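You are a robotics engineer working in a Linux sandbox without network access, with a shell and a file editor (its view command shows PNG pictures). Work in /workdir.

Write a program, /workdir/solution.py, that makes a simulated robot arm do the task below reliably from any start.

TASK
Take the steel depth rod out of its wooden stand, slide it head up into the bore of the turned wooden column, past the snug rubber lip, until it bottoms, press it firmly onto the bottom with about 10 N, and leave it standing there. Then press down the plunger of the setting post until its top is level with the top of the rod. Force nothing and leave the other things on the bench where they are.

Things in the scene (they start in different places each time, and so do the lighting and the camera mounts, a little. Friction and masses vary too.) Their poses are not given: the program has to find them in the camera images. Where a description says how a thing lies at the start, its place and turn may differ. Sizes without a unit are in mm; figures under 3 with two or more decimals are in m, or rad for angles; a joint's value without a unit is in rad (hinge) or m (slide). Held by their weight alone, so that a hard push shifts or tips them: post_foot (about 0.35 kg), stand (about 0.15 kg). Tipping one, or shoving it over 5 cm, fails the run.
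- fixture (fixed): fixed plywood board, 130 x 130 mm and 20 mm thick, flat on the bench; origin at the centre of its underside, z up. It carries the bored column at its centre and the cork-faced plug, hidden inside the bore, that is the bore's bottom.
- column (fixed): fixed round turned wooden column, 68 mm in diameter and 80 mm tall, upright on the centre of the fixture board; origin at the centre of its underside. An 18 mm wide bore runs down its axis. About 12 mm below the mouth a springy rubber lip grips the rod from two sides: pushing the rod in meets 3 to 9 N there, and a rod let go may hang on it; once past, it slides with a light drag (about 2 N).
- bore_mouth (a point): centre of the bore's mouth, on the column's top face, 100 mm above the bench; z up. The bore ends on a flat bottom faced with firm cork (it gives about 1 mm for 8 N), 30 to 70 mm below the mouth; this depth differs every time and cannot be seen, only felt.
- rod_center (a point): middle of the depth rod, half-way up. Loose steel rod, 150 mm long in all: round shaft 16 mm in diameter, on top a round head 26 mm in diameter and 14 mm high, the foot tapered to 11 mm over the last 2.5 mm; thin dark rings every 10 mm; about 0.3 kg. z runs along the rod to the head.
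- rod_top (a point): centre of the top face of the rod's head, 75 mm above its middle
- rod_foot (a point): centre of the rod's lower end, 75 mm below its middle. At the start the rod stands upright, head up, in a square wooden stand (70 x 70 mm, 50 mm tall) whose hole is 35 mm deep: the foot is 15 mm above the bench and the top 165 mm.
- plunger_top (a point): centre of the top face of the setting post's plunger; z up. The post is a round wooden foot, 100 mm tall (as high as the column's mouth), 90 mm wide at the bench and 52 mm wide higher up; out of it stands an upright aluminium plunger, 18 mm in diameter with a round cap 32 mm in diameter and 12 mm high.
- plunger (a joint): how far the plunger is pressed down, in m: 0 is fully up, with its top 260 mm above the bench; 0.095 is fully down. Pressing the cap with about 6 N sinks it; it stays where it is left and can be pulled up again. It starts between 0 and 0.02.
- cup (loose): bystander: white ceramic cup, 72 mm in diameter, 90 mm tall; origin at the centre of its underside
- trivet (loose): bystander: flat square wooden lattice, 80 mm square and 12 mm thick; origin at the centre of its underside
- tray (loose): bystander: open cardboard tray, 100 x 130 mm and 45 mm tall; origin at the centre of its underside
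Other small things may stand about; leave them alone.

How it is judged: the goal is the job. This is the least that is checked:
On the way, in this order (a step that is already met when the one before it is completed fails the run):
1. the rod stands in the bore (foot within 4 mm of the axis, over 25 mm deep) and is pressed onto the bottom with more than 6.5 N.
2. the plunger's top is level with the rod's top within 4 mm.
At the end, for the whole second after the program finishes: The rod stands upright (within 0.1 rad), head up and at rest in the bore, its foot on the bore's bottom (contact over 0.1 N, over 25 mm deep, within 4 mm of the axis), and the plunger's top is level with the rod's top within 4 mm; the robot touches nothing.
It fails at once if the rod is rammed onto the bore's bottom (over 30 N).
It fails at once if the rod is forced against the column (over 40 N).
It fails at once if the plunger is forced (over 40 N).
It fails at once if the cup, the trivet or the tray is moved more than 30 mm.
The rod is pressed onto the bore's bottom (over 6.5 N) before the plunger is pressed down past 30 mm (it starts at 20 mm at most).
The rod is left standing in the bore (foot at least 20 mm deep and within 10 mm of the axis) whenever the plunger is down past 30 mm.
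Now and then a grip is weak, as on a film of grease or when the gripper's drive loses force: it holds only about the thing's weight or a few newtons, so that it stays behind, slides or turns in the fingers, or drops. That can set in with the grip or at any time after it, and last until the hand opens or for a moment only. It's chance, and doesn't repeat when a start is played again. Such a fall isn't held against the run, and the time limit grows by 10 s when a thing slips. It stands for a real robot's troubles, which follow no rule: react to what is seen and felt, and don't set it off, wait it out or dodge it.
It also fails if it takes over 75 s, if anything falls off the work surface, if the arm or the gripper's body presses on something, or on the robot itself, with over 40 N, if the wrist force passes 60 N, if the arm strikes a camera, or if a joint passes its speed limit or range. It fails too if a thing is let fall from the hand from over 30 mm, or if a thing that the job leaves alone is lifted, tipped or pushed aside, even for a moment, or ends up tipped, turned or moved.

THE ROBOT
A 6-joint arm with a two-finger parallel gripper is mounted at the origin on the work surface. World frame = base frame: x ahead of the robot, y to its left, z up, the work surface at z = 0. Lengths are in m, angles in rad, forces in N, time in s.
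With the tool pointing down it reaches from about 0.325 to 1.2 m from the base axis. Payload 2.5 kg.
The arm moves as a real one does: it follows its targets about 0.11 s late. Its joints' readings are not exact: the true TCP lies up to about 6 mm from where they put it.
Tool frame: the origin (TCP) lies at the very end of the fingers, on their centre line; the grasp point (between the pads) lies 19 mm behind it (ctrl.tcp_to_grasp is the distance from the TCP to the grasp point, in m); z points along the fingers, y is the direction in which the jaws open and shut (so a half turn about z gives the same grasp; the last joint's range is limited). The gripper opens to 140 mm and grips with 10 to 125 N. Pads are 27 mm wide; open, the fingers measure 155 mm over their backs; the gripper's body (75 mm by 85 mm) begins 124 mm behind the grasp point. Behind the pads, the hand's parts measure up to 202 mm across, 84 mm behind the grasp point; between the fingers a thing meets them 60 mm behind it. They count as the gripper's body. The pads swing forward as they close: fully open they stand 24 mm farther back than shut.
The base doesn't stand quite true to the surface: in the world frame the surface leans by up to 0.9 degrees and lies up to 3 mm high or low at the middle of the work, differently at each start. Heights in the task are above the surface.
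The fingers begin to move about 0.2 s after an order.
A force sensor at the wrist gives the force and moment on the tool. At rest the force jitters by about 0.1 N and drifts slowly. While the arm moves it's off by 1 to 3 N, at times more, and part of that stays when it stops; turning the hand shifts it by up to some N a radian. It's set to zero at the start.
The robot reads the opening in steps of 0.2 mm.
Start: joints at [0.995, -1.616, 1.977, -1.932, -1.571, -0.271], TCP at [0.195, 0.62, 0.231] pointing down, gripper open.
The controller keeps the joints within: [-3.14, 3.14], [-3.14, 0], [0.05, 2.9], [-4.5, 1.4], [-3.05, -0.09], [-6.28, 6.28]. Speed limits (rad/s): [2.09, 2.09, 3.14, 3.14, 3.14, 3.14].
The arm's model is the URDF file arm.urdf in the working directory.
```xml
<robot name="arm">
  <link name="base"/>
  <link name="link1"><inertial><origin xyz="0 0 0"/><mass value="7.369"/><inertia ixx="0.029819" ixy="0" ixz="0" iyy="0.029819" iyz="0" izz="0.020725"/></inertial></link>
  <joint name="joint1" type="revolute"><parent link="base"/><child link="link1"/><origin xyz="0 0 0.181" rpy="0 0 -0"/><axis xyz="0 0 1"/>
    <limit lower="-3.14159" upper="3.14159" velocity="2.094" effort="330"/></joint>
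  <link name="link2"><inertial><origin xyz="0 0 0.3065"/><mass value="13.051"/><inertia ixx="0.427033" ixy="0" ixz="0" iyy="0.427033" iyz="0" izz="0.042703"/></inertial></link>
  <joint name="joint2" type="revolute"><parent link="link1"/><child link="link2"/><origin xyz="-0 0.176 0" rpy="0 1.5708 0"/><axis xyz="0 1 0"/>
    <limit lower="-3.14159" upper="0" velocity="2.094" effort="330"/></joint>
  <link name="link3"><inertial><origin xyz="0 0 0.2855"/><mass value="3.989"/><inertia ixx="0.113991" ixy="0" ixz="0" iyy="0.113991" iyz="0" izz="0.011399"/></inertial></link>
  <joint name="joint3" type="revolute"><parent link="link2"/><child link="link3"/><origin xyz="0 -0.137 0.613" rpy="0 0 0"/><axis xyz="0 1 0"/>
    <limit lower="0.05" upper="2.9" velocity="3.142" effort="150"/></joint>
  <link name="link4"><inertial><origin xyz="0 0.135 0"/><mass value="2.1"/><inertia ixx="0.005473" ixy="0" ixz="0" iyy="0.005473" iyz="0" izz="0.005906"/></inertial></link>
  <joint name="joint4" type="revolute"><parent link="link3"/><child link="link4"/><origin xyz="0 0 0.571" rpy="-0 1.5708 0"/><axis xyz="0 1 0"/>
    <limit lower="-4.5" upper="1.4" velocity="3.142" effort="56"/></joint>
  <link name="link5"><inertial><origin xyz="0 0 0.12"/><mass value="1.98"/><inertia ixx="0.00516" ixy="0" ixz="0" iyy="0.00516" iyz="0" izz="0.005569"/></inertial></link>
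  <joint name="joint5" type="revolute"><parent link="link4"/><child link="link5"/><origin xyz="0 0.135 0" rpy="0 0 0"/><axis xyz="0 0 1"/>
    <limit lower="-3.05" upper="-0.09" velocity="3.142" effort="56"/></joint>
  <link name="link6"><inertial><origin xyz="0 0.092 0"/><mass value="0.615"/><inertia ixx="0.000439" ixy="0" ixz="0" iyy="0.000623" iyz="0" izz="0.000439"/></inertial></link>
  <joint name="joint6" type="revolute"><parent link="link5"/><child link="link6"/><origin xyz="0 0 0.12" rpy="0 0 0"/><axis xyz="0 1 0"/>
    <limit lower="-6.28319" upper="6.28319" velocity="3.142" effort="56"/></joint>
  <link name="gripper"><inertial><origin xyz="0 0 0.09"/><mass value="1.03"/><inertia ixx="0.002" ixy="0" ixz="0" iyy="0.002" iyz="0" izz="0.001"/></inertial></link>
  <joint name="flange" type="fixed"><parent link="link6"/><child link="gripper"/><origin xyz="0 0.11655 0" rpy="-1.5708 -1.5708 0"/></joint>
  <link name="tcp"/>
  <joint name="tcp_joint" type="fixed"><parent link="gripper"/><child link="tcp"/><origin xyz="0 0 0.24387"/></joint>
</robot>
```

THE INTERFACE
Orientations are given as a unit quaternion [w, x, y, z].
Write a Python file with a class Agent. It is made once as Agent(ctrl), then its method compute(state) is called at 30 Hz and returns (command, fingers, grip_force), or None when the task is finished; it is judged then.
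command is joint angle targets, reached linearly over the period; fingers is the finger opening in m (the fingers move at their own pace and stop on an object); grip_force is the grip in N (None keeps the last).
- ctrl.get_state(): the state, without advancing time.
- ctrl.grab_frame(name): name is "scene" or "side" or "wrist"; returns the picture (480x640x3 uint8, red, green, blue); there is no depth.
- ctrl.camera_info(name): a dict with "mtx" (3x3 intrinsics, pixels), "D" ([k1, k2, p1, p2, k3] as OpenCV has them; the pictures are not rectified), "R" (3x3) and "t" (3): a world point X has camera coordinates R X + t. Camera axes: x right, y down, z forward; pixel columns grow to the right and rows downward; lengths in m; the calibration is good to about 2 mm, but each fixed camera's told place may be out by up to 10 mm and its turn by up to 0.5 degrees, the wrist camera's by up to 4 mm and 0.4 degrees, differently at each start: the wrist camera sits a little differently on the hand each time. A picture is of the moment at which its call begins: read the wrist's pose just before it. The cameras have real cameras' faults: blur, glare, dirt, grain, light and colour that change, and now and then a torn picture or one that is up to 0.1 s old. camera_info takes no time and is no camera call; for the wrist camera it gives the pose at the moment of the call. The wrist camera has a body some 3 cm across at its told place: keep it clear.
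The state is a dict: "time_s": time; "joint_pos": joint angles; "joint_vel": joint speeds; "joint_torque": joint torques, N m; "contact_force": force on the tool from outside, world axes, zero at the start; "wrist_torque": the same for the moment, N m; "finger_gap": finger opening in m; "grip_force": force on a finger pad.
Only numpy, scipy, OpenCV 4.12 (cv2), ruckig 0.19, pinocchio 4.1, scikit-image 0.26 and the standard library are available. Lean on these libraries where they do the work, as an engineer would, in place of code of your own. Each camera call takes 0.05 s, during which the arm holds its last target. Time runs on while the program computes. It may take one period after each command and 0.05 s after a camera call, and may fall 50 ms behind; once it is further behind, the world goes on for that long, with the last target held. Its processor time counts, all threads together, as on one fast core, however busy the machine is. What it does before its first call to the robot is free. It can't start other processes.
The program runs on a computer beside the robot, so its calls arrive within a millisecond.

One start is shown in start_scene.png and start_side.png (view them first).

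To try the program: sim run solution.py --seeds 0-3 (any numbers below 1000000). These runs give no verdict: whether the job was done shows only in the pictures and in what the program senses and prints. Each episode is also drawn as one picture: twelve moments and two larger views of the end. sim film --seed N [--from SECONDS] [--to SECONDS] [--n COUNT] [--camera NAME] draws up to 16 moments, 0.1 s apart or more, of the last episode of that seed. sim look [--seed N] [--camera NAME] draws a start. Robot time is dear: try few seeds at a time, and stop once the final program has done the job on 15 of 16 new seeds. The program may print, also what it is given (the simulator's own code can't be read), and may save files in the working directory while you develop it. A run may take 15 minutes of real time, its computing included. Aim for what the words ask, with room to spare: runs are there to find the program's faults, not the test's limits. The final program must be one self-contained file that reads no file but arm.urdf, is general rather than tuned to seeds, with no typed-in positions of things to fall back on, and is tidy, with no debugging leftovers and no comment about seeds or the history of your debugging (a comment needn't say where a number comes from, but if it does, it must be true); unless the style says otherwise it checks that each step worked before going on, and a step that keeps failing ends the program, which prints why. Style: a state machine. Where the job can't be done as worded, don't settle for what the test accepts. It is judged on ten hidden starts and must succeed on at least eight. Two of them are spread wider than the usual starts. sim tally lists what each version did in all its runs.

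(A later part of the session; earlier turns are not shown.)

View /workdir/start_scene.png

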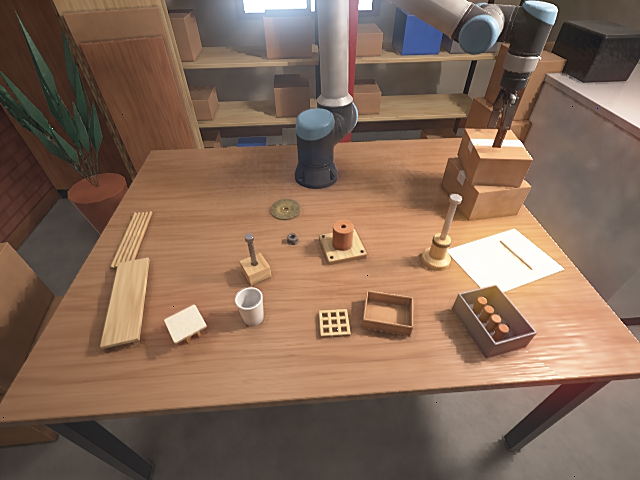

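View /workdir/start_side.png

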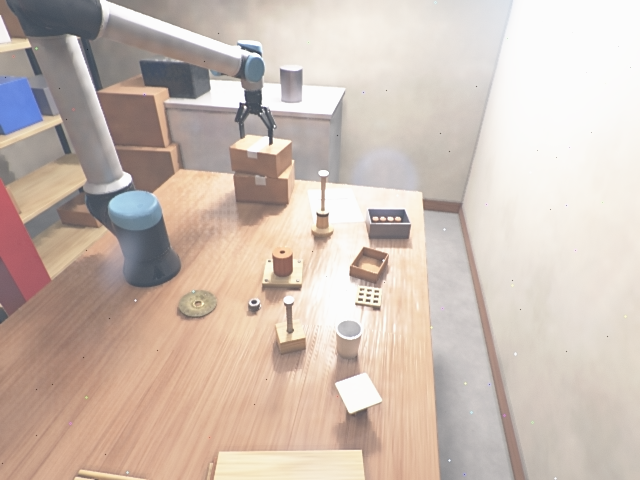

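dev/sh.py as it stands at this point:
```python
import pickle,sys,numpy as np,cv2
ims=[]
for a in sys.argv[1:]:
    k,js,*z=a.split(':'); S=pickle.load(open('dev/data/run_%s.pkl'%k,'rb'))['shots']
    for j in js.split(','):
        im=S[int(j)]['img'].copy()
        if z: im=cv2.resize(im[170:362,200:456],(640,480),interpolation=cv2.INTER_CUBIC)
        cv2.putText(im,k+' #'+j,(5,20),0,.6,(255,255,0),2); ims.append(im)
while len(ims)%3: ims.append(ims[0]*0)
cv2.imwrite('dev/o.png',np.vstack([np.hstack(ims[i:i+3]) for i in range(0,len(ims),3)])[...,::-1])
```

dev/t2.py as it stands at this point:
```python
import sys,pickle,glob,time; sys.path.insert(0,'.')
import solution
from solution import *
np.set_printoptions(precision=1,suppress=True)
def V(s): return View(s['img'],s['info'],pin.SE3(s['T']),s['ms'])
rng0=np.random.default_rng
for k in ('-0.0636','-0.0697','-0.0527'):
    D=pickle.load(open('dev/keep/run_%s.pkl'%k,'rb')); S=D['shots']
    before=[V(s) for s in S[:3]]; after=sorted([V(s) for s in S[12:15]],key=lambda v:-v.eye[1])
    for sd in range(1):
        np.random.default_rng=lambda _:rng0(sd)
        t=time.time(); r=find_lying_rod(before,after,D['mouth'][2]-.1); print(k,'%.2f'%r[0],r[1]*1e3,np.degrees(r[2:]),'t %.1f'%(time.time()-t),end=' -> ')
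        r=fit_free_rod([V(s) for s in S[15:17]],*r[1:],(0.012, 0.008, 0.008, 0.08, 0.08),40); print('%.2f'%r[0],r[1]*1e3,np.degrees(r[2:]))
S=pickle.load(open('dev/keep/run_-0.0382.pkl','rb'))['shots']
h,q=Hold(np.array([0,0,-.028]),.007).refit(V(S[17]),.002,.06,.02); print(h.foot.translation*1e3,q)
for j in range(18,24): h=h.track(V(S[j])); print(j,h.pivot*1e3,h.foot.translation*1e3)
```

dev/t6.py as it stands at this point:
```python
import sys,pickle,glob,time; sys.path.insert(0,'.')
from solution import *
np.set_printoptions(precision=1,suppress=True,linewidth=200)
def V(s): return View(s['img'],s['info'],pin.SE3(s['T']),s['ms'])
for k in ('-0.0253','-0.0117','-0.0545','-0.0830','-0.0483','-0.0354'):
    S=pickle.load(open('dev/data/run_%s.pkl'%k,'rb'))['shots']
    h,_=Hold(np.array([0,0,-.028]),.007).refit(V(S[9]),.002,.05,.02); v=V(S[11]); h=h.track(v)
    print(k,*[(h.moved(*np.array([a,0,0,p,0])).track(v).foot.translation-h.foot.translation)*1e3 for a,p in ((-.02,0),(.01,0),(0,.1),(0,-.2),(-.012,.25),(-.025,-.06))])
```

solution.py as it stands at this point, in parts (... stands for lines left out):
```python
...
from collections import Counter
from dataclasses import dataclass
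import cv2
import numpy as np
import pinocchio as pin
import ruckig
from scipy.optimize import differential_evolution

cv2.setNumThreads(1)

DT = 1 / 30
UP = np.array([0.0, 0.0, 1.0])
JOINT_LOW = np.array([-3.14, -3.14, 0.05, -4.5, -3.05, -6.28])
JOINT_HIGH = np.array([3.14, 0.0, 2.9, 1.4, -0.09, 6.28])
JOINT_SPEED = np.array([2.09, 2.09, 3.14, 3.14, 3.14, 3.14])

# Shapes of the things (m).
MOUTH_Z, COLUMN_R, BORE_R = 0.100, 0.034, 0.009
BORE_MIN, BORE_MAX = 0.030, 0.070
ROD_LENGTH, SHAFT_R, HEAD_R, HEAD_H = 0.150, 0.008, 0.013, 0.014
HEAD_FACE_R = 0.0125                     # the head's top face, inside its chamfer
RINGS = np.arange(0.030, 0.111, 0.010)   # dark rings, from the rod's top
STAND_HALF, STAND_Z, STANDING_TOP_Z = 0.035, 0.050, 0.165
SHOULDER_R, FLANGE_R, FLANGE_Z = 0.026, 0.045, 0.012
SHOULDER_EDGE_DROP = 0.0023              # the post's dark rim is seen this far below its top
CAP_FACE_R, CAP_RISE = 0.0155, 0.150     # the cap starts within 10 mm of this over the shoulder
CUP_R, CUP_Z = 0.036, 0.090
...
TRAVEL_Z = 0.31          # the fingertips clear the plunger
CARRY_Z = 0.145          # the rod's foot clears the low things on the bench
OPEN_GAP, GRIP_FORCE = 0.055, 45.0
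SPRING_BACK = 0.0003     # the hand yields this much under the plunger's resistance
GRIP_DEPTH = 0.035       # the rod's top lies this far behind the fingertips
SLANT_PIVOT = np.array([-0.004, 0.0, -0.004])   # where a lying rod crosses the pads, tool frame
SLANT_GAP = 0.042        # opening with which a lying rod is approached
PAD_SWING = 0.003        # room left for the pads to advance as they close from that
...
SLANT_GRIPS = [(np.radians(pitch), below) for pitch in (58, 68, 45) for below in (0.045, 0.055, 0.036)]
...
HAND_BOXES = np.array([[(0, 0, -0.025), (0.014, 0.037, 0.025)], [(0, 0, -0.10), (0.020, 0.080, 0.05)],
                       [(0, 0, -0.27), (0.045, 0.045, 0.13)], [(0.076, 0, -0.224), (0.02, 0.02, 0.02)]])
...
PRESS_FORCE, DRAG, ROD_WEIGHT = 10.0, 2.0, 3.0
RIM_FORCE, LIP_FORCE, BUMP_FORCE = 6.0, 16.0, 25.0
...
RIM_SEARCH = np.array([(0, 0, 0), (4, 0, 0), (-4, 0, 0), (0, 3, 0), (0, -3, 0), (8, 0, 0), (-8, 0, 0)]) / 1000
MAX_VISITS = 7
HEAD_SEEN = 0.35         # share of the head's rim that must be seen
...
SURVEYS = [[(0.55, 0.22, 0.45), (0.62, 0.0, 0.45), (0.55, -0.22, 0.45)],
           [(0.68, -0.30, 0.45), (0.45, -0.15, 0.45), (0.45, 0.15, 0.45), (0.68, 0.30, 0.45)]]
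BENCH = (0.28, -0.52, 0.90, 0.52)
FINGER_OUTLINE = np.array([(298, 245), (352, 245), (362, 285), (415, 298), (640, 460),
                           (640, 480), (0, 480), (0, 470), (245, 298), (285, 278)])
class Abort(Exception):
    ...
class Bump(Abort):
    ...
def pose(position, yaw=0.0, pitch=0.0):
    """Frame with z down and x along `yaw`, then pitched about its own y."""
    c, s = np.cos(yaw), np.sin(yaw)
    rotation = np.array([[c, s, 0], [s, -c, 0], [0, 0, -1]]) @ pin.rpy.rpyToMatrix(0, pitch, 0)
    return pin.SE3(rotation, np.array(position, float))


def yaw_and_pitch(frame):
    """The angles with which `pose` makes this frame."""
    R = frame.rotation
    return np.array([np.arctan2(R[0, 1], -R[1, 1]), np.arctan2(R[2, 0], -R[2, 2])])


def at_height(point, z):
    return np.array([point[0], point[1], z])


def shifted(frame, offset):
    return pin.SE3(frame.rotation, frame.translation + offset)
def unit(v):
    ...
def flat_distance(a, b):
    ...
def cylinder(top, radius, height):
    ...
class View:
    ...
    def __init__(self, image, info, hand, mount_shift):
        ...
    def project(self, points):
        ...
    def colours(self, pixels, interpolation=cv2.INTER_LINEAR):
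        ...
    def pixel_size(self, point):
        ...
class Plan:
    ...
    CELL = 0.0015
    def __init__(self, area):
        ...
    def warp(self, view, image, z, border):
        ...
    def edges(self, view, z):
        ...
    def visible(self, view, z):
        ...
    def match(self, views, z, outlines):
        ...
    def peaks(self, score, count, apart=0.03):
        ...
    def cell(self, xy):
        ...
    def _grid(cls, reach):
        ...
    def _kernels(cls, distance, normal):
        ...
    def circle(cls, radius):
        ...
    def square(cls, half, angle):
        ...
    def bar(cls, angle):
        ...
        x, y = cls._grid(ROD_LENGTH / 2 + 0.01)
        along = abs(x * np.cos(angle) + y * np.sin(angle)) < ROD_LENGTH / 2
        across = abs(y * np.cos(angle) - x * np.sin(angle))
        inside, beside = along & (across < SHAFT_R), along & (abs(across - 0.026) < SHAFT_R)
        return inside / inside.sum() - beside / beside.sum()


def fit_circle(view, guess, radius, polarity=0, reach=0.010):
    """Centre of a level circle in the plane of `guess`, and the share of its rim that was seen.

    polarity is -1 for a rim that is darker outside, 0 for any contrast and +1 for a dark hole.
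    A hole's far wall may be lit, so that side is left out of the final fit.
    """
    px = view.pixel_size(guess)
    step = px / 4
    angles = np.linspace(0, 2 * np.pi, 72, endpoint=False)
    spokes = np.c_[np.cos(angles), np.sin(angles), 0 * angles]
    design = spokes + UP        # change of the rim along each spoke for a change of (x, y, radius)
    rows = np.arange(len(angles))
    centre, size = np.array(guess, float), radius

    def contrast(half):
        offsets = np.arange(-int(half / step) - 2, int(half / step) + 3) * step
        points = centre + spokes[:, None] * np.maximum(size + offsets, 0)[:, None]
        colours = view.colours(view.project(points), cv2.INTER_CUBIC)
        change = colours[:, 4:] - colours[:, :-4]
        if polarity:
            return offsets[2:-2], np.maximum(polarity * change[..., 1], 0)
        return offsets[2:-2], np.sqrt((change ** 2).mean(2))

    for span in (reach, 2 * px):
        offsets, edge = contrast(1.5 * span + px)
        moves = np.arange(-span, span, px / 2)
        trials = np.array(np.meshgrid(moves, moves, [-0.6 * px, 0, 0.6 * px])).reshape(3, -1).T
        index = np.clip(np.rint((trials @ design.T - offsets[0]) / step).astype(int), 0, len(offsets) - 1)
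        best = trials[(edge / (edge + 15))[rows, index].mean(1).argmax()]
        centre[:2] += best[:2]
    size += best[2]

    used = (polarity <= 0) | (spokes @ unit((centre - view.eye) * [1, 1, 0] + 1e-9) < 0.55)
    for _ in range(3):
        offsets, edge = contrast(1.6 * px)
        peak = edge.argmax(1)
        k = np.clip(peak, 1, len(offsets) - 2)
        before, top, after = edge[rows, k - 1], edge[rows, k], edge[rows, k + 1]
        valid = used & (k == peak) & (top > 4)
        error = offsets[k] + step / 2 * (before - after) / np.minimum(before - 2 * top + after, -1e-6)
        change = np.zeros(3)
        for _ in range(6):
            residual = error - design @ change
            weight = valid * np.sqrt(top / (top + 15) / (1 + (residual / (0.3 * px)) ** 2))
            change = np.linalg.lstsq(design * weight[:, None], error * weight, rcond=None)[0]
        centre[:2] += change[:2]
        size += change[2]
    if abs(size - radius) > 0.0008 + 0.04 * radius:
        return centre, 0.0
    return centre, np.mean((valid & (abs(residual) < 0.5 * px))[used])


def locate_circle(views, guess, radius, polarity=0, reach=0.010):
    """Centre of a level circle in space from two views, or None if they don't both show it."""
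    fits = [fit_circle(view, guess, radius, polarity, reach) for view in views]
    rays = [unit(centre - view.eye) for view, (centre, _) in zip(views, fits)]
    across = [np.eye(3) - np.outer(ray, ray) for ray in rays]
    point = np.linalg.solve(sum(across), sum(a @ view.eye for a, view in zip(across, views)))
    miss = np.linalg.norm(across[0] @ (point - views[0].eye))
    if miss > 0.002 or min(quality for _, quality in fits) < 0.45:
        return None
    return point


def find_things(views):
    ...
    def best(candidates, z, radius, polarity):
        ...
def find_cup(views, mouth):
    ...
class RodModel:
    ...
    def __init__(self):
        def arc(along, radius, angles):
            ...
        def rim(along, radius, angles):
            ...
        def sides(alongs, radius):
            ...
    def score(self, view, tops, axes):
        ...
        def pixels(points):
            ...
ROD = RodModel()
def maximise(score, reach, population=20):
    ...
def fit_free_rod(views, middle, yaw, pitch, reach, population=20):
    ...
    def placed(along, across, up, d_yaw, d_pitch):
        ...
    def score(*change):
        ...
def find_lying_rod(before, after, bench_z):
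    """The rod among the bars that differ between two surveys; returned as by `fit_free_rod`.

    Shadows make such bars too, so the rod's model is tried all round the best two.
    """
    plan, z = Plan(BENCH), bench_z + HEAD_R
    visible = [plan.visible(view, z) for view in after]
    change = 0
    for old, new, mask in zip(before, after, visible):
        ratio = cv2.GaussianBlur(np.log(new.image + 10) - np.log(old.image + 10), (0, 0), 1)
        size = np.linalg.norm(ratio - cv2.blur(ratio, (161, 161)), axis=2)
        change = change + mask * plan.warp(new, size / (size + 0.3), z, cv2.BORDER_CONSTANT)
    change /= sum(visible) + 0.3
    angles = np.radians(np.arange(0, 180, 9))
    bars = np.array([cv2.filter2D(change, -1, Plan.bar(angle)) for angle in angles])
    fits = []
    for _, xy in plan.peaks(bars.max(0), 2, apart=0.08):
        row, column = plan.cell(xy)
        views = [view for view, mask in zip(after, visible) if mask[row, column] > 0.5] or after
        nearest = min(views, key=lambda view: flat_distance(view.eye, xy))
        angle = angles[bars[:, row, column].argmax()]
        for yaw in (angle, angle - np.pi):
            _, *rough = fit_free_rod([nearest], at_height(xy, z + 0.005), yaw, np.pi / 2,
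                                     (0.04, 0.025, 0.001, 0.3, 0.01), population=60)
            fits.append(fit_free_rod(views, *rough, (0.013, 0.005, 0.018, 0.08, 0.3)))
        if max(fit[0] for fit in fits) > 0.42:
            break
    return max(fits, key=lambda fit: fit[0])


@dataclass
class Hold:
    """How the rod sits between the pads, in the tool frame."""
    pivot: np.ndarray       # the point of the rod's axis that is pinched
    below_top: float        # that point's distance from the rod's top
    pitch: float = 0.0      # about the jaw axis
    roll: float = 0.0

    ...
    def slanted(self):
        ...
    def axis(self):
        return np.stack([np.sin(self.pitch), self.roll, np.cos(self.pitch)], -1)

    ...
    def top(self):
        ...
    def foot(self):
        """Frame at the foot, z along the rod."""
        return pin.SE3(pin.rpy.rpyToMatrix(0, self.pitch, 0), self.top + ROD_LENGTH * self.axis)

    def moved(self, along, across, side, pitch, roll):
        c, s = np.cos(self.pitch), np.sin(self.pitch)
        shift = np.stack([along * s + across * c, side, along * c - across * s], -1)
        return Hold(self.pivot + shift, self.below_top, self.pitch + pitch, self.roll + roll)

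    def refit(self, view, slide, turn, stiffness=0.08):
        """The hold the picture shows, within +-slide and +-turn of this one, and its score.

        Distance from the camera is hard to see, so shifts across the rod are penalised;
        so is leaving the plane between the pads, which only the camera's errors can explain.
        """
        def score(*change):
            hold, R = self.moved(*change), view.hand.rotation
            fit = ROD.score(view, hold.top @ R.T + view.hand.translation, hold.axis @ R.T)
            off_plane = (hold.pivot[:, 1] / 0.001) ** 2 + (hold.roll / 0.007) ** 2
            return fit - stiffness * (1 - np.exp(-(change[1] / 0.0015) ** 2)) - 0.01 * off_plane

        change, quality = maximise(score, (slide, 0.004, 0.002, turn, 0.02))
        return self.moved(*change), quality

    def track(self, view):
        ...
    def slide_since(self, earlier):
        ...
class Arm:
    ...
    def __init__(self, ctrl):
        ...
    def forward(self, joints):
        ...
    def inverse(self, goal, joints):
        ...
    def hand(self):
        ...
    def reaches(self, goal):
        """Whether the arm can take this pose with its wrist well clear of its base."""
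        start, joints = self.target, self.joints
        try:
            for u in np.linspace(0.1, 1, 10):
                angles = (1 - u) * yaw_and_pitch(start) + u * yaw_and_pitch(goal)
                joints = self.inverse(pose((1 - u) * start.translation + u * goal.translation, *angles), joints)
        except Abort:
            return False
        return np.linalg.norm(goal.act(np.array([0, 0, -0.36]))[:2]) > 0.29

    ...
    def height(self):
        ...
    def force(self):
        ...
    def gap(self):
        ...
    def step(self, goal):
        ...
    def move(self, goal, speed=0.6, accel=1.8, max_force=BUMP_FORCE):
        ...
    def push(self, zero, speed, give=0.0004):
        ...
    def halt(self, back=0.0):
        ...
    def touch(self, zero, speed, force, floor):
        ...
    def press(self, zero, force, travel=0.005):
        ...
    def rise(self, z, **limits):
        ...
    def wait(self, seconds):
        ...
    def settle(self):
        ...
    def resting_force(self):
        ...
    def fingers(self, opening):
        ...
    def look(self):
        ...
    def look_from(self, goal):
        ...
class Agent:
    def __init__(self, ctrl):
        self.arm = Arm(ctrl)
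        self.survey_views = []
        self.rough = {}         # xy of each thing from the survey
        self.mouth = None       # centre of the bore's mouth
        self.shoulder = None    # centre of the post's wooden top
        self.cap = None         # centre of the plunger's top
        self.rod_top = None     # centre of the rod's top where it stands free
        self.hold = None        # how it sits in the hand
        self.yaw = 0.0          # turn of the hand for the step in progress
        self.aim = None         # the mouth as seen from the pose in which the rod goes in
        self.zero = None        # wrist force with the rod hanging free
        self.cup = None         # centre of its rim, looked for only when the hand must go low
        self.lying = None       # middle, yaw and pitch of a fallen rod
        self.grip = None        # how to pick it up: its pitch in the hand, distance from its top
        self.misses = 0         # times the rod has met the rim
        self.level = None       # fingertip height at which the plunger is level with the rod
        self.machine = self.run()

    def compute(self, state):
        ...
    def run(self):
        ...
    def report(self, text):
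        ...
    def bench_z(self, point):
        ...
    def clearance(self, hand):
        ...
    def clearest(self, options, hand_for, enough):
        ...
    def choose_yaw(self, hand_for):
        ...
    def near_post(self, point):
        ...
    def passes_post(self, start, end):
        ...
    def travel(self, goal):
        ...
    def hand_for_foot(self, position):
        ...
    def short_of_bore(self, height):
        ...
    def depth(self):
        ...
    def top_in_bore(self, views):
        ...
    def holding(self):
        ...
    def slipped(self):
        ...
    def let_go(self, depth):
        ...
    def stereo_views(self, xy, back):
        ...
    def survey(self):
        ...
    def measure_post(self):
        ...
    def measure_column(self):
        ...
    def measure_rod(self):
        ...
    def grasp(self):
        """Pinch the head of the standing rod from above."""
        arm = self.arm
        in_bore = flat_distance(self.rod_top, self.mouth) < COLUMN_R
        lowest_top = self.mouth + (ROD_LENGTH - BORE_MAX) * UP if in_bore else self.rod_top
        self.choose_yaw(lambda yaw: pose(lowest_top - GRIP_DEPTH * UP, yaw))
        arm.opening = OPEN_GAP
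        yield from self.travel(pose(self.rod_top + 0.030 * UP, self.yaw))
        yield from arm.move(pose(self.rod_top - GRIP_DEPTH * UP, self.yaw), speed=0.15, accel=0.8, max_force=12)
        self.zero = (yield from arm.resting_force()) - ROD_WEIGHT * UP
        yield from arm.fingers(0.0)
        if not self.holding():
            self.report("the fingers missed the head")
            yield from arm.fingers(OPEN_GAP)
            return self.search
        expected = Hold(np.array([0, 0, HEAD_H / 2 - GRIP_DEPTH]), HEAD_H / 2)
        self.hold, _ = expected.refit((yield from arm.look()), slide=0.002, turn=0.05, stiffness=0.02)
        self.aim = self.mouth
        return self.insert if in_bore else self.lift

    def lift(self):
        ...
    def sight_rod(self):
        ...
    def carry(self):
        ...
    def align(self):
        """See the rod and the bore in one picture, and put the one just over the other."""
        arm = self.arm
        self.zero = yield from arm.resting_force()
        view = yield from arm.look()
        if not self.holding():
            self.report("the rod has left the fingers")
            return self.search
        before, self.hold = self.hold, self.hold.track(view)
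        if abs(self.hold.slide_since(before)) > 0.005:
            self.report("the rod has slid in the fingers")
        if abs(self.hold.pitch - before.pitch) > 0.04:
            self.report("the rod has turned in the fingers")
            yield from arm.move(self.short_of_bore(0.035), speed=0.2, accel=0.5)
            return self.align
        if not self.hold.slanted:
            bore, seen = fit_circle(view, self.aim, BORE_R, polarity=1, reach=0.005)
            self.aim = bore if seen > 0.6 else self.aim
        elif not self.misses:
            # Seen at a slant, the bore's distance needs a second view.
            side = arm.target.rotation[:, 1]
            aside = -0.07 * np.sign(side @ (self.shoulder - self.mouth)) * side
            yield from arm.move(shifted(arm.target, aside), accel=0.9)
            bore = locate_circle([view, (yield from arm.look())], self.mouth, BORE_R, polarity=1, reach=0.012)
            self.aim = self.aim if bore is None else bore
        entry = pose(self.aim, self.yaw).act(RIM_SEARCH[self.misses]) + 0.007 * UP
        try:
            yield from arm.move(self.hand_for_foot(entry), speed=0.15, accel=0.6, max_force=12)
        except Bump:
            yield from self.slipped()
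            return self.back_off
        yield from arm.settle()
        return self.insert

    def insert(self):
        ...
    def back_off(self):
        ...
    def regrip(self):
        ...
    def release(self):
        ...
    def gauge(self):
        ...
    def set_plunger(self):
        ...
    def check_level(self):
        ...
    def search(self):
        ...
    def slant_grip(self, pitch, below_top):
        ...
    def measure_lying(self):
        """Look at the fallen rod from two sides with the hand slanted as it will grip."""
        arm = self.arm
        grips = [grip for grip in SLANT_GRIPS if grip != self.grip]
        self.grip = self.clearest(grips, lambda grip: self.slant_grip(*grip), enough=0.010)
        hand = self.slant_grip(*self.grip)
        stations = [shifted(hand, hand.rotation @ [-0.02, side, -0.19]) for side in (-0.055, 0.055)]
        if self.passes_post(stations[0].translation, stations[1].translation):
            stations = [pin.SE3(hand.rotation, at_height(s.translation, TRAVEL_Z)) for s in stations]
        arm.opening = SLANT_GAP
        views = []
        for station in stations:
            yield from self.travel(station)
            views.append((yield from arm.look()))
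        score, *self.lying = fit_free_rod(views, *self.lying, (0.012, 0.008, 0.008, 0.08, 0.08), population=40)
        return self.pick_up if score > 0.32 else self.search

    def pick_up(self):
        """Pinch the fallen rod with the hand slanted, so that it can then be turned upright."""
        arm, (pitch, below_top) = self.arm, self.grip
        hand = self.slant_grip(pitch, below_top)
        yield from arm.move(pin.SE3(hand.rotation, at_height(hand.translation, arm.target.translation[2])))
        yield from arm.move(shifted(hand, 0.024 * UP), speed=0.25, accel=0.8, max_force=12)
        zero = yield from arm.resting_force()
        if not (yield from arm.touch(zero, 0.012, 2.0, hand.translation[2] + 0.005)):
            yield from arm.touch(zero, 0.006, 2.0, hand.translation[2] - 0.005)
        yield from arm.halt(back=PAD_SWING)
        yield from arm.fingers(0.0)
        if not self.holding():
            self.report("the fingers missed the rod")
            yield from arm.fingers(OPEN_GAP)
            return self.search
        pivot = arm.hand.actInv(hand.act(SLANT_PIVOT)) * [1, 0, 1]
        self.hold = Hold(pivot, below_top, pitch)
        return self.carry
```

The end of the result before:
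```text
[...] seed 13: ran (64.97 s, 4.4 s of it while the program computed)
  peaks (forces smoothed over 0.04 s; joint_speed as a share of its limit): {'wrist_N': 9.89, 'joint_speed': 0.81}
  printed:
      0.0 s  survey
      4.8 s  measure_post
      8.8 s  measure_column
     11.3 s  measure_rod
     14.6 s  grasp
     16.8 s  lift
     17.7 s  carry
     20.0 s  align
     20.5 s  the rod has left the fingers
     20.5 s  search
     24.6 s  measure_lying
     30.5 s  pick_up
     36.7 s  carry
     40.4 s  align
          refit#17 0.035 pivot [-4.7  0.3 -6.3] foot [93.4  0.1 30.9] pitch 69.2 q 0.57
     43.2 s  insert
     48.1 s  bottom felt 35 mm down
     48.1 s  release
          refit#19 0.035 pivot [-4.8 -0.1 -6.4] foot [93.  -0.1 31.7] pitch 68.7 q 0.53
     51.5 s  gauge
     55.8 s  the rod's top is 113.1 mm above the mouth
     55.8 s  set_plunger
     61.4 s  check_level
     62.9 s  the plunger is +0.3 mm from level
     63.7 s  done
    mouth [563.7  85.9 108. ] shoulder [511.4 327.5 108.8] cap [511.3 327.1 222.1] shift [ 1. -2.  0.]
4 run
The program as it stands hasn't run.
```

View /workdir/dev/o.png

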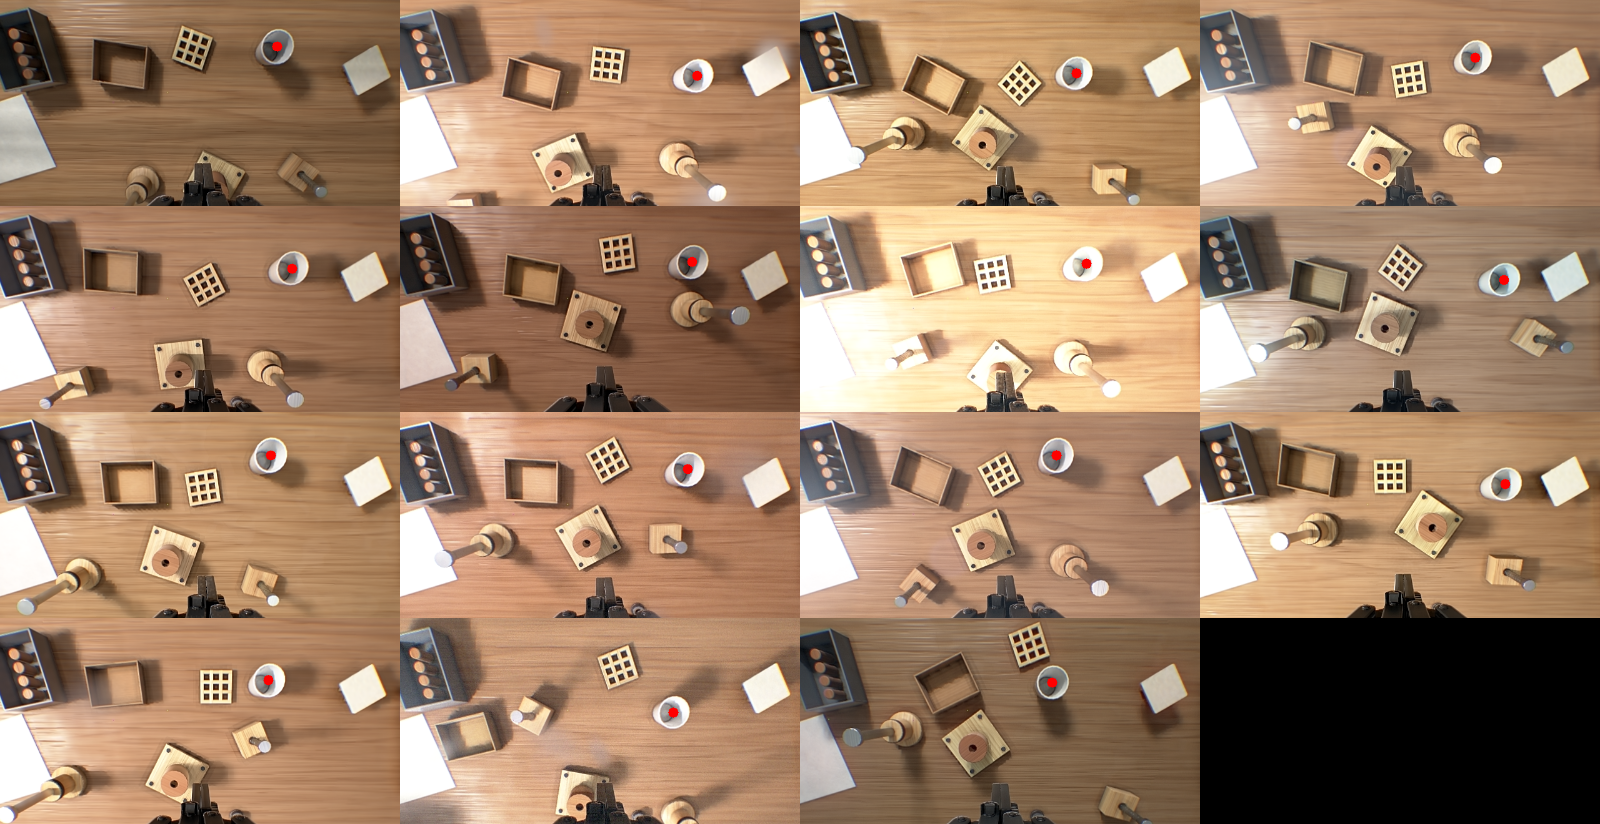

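```bash
cd /workdir; cp dev/data/run_-0.0253.pkl dev/keep/s11.pkl; cp dev/data/run_-0.0609.pkl dev/keep/s9.pkl; python3 dev/sh.py -0.0253:7,8,25,26,28,30:z -0.0609:15,16; python3 - <<'E'
import pickle,numpy as np
np.set_printoptions(precision=1,suppress=True,linewidth=150)
L=pickle.load(open('/workdir/dev/data/run_-0.0609.pkl','rb'))['log']; m=(L[:,0]>34.3)&(L[:,0]<37.3); print(np.c_[L[m,0],L[m,4:7]*1e3,L[m,7:10],L[m,13]*1e3,L[m,14]][::3])
E
sim film --seed 9 --from 35 --to 37.4 --n 8 --camera wrist; sim tally | tail -3
```

View /workdir/dev/o.png

```text
[[ 34.3 680.5 -72.7  25.8  -0.6   0.3  -0.2  41.9   0. ]
 [ 34.4 680.5 -72.7  24.6  -0.2   0.8  -0.   41.9   0. ]
 [ 34.5 680.5 -72.7  23.7  -0.3   1.   -0.1  41.9   0. ]
 [ 34.6 680.5 -72.7  23.   -0.3   0.8   0.1  41.9   0. ]
 [ 34.7 680.5 -72.7  22.4  -0.2   0.9   0.2  41.9   0. ]
 [ 34.8 680.5 -72.7  21.8  -0.1   0.5   0.1  41.9   0. ]
 [ 34.9 680.5 -72.7  21.2  -0.3   0.6   0.1  41.9   0. ]
 [ 35.  680.5 -72.7  20.6  -0.1   0.6  -0.3  41.9   0. ]
 [ 35.1 680.5 -72.7  20.   -0.7   0.8  -0.   41.9   0. ]
 [ 35.2 680.5 -72.7  19.4  -0.3   0.7  -0.1  41.9   0. ]
 [ 35.3 680.5 -72.7  18.8  -0.3   1.   -0.2  41.9   0. ]
 [ 35.4 680.5 -72.7  18.2  -0.3   0.8  -0.2  41.9   0. ]
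 [ 35.5 680.5 -72.7  17.6  -0.4   0.8  -0.2  41.9   0. ]
 [ 35.6 680.5 -72.7  17.   -0.5   0.8   0.   41.9   0. ]
 [ 35.7 680.5 -72.7  16.4  -0.5   1.   -0.1  41.9   0. ]
 [ 35.8 680.5 -72.7  15.8  -0.3   0.8   0.1  41.9   0. ]
 [ 35.9 680.5 -72.7  15.2  -0.6   1.    0.1  41.9   0. ]
 [ 36.  680.4 -72.6  15.1  -0.9   1.2  -1.6  41.9   0. ]
 [ 36.1 680.6 -72.7  17.5  -0.1   0.7   0.3  41.9   0. ]
 [ 36.2 680.6 -72.8  18.   -0.4   1.1  -0.3  36.1   0. ]
 [ 36.3 680.6 -72.7  18.1   2.2   4.5   5.1  12.7  46.6]
 [ 36.4 680.7 -72.8  18.2  -0.1   0.8   2.5  12.7  46.3]
 [ 36.5 680.7 -72.8  18.2  -0.1   0.8   2.2  12.7  46.3]
 [ 36.6 680.5 -72.7  18.4   0.    0.9  -1.4  15.   12.9]
 [ 36.7 680.2 -72.6  22.   -0.1   1.2  -2.4  15.   11.4]
 [ 36.8 680.1 -72.5  34.   -0.5  -0.2  -0.4  10.1   1.3]
 [ 36.9 680.2 -72.6  55.9   0.6   0.7  -1.    0.    0. ]
 [ 37.  680.4 -72.7  86.4   1.2   0.1  -0.2   0.    0. ]
 [ 37.1 680.7 -72.8 120.8  -0.5   0.8   0.1   0.    0. ]
 [ 37.2 680.8 -72.8 155.8  -0.7   0.9  -0.5   0.    0. ]]
picture: /workdir/pics/part_0_9.png
version 11, solution.py: 16 runs, on seeds 100-115; peak wrist force 10 N, highest fall 0 mm, largest shift of a thing to be left alone 0 mm
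version 12, dev/d.py: 4 runs, on seeds 4,9,11,13; peak wrist force 12 N, highest fall 105 mm, largest shift of a thing to be left alone 1 mm
The program as it stands hasn't run.
```

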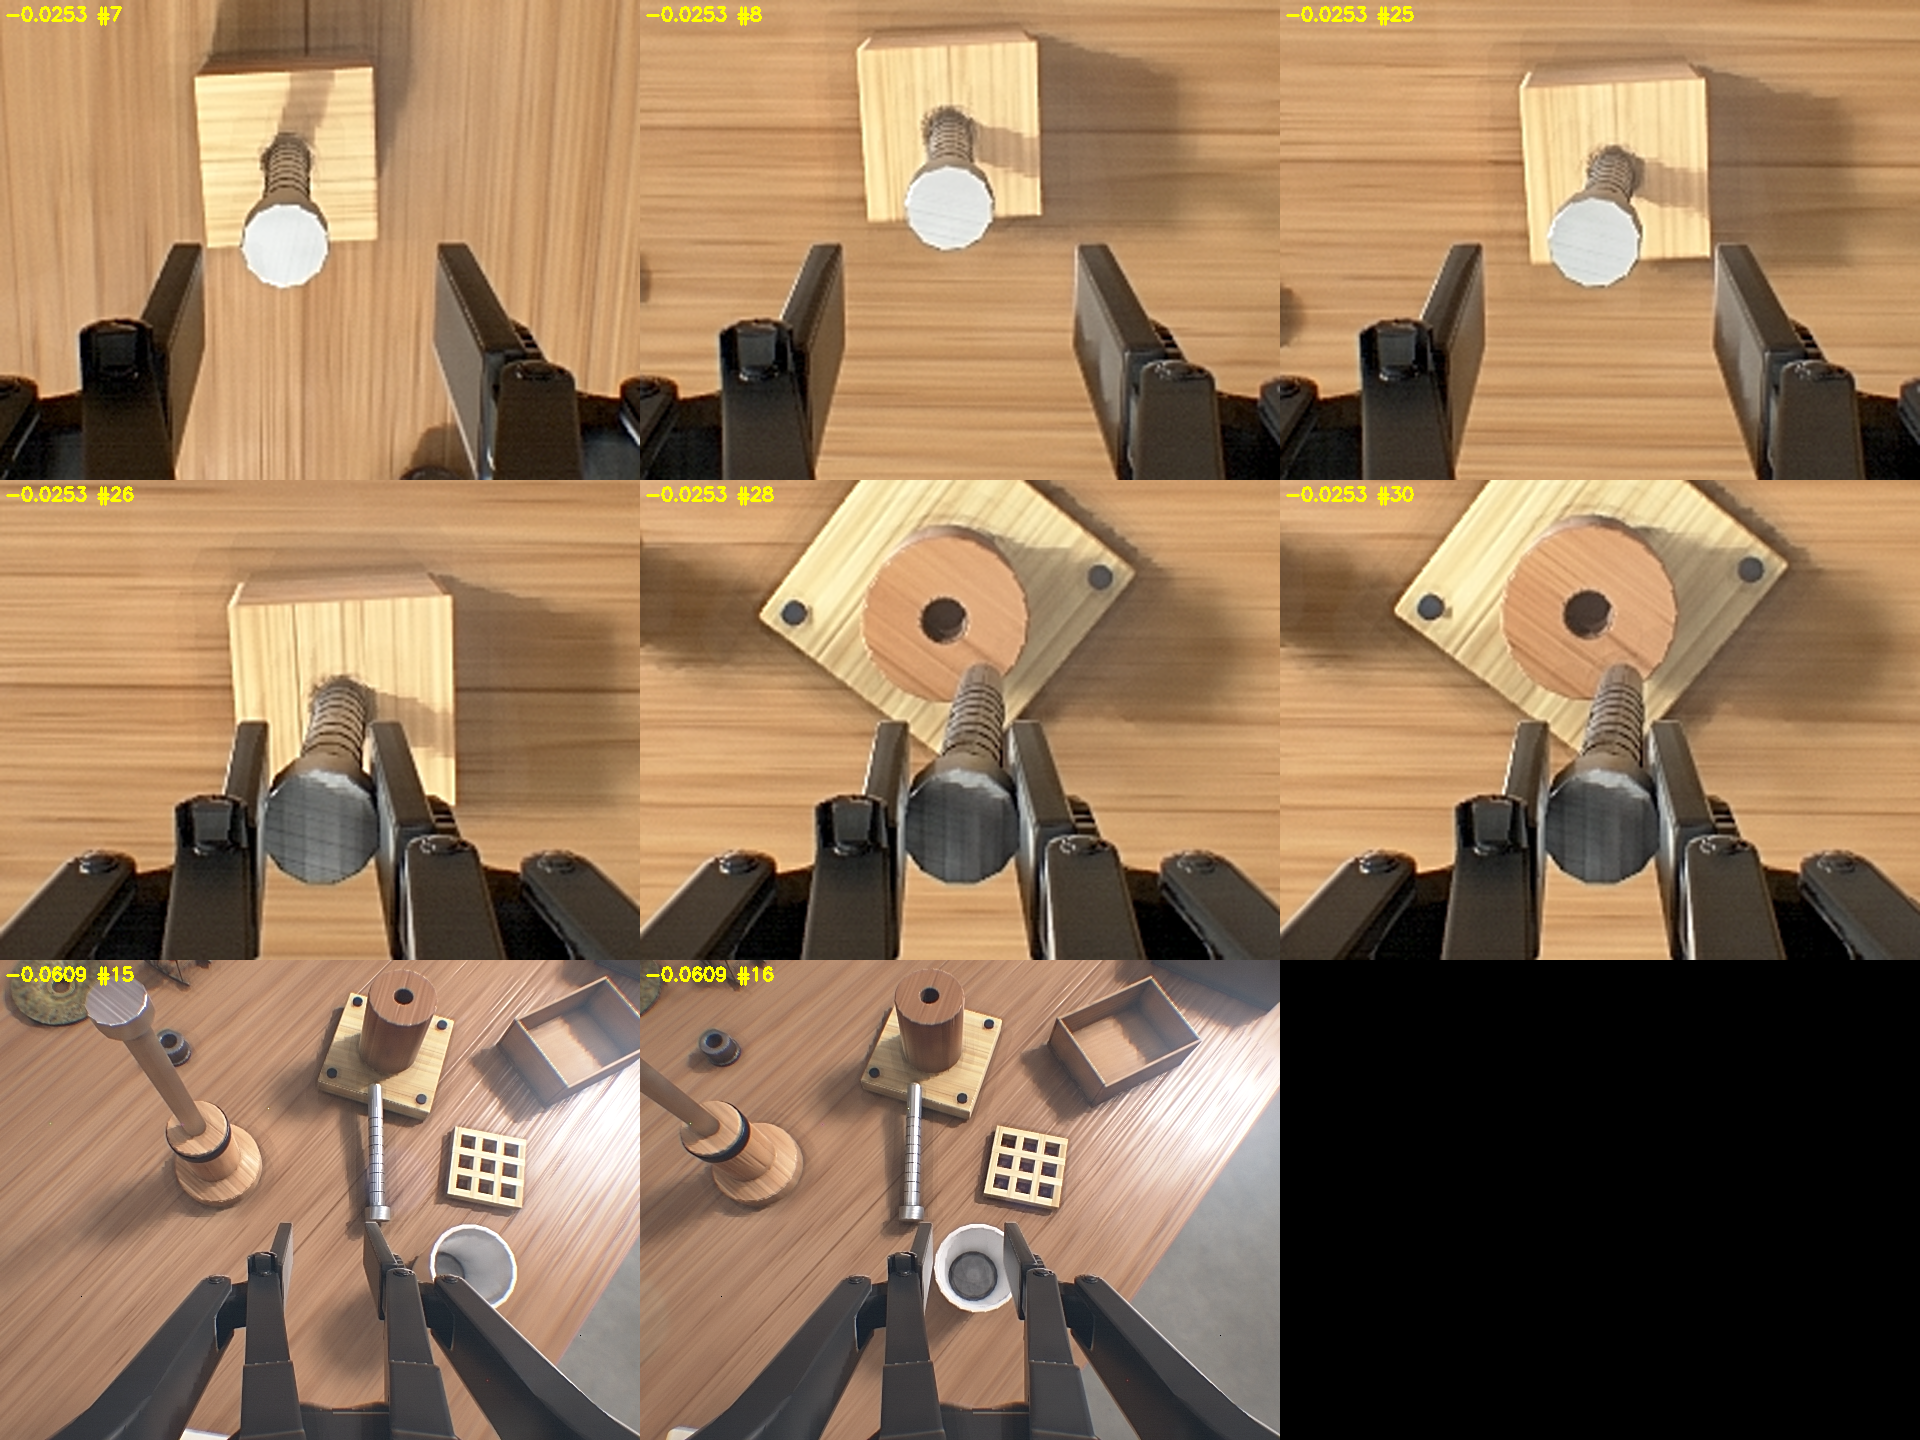

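```bash
cd /workdir; cat dev/ed.py - > dev/e7.py <<'E'
between("def pose(","def at_height",'''def pose(position, yaw=0.0, pitch=0.0, roll=0.0):
    """Frame with z down and x along `yaw`, then pitched about its own y and rolled about its own x."""
    return pin.SE3(pin.rpy.rpyToMatrix(roll, -pitch, yaw) @ Z_DOWN, np.array(position, float))


def angles_of(frame):
    """The yaw, pitch and roll with which `pose` makes this frame."""
    return pin.rpy.matrixToRpy(frame.rotation @ Z_DOWN)[::-1] * [1, -1, 1]


''')
s=s.replace("yaw_and_pitch(","angles_of(")
rep("UP = np.array([0.0, 0.0, 1.0])\n","UP = np.array([0.0, 0.0, 1.0])\nZ_DOWN = np.diag([1.0, -1.0, -1.0])\n")
rep("pin.rpy.rpyToMatrix(0, self.pitch, 0), self.top","pin.rpy.rpyToMatrix(-self.roll, self.pitch, 0), self.top")
rep("        return np.stack([np.sin(self.pitch), self.roll, np.cos(self.pitch)], -1)","        return unit(np.stack([np.sin(self.pitch), np.tan(self.roll), np.cos(self.pitch)], -1))")
rep("    roll: float = 0.0\n","    roll: float = 0.0       # toward one pad; the pads are too soft to straighten a leaning rod\n")
rep('''        Distance from the camera is hard to see, so shifts across the rod are penalised;
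        so is leaving the plane between the pads, which only the camera's errors can explain.
''','''        Distance from the camera is hard to see, so shifts across the rod are penalised,
        as is a pinch that isn't midway between the pads.
''')
between("            off_plane =","        return self.moved(*change), quality",'''            shift_cost = stiffness * (1 - np.exp(-(change[1] / 0.0015) ** 2))
            return fit - shift_cost - 0.01 * (hold.pivot[:, 1] / 0.001) ** 2

        change, quality = maximise(score, (slide, 0.004, 0.002, turn, min(turn, 0.12)), population=30)
''')
rep("slide=0.002, turn=0.05, stiffness=0.02","slide=0.002, turn=0.12, stiffness=0.02")
rep("if abs(self.hold.pitch - before.pitch) > 0.04:","if np.linalg.norm(self.hold.axis - before.axis) > 0.04:")
rep("        grips = [grip for grip in SLANT_GRIPS if grip != self.grip]\n","        grips = sorted(SLANT_GRIPS, key=self.missed_grips.count)\n")
rep('''            self.report("the fingers missed the rod")
''','''            self.report("the fingers missed the rod")
            self.missed_grips.append(self.grip)
''')
rep("        self.misses = 0   ","        self.missed_grips = []\n        self.misses = 0   ")
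save()
E
python3 dev/e7.py; cat > dev/t8.py <<'E'
import sys,pickle,glob,time; sys.path.insert(0,'.')
from solution import *
np.set_printoptions(precision=1,suppress=True,linewidth=200)
def V(s): return View(s['img'],s['info'],pin.SE3(s['T']),s['ms'])
print(angles_of(pose([0,0,0],2.5,-1.1,.07))*100, pose([0,0,0],.3,.4).rotation-np.array([[np.cos(.3),np.sin(.3),0],[np.sin(.3),-np.cos(.3),0],[0,0,-1]])@pin.rpy.rpyToMatrix(0,.4,0))
h=Hold(np.zeros(3),.007,.5,.07); print((h.foot.rotation[:,2]-h.axis)*1e3)
def seq(f,j0,js):
    S=pickle.load(open(f,'rb'))['shots']; h,q=Hold(np.array([0,0,-.028]),.007).refit(V(S[j0]),.002,.12,.02); print(f[-11:],h.foot.translation*1e3,'%.2f'%q,end=': ')
    for j in js: h=h.track(V(S[j])); print(h.foot.translation*1e3,end=' ')
    print('q %.2f'%h.refit(V(S[js[-1]]),.003,.02)[1])
seq('dev/keep/s11.pkl',26,range(27,34)); seq('dev/keep/run_-0.0382.pkl',17,range(18,24))
for k in ('-0.0117','-0.0580','-0.0830','-0.0483','-0.0354'): seq('dev/data/run_%s.pkl'%k,9,(10,11))
seq('dev/keep/run_-0.0382.pkl',9,(10,))
D=pickle.load(open('dev/keep/s11.pkl','rb')); S=D['shots']
import solution
src=open('solution.py').read().replace("    if abs(size - radius) >","    print('   size %.2f'%(size*1e3))\n    if abs(size - radius) >"); G={}; exec(src,G)
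for j in (7,8,17,18): print(j,G['fit_circle'](V(S[j]),np.array([.4645,-.295,D['mouth'][2]+.065]),HEAD_FACE_R,reach=.014))
E
OMP_NUM_THREADS=1 python3 dev/t8.py
```

```text
[ 250. -110.    7.] [[ 0. -0.  0.]
 [ 0.  0.  0.]
 [-0. -0.  0.]]
[0. 0. 0.]
eep/s11.pkl [ -8.   11.2 115.8] 0.54: [ -7.2  10.3 115.5] [ -7.9  10.3 116.7] [ -7.6  10.4 116.8] [ -7.8  10.4 117.4] [ -7.8  10.4 117.7] [ -8.   10.5 118.5] [ -8.   10.3 117.9] q 0.60
-0.0382.pkl [ -6.8   4.5 115.7] 0.49: [ -6.1   4.  116. ] [ -6.    4.  115.7] [ -6.2   4.  116. ] [ -6.5   4.  116.3] [ -6.4   4.  116.3] [ -6.2   4.  116.3] q 0.49
-0.0117.pkl [  1.2   1.  116.7] 0.50: [  1.3   1.  116.4] [  1.4   1.  116.6] q 0.54
-0.0580.pkl [  0.8   1.9 115.9] 0.62: [  1.2   2.  116.1] [  0.7   1.6 116.6] q 0.64
-0.0830.pkl [ -3.4   1.9 116.1] 0.48: [ -2.1   0.7 114.6] [ -1.9   0.7 114. ] q 0.43
-0.0483.pkl [  0.1  -1.4 116.8] 0.62: [  0.1  -1.1 117. ] [  0.2  -1.1 117.6] q 0.63
-0.0354.pkl [  1.9  -0.9 116.7] 0.62: [  1.6  -0.6 117.7] [  1.7  -0.5 117.6] q 0.63
-0.0382.pkl [ -0.2  -0.1 116.6] 0.50: [  0.5  -0.6 116.4] q 0.55
   size 12.29
7 (array([ 0.5, -0.3,  0.2]), np.float64(0.75))
   size 12.16
8 (array([ 0.5, -0.3,  0.2]), np.float64(0.7916666666666666))
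   size 12.15
17 (array([ 0.5, -0.3,  0.2]), np.float64(0.4027777777777778))
   size 12.18
18 (array([ 0.5, -0.3,  0.2]), np.float64(0.8472222222222222))
```

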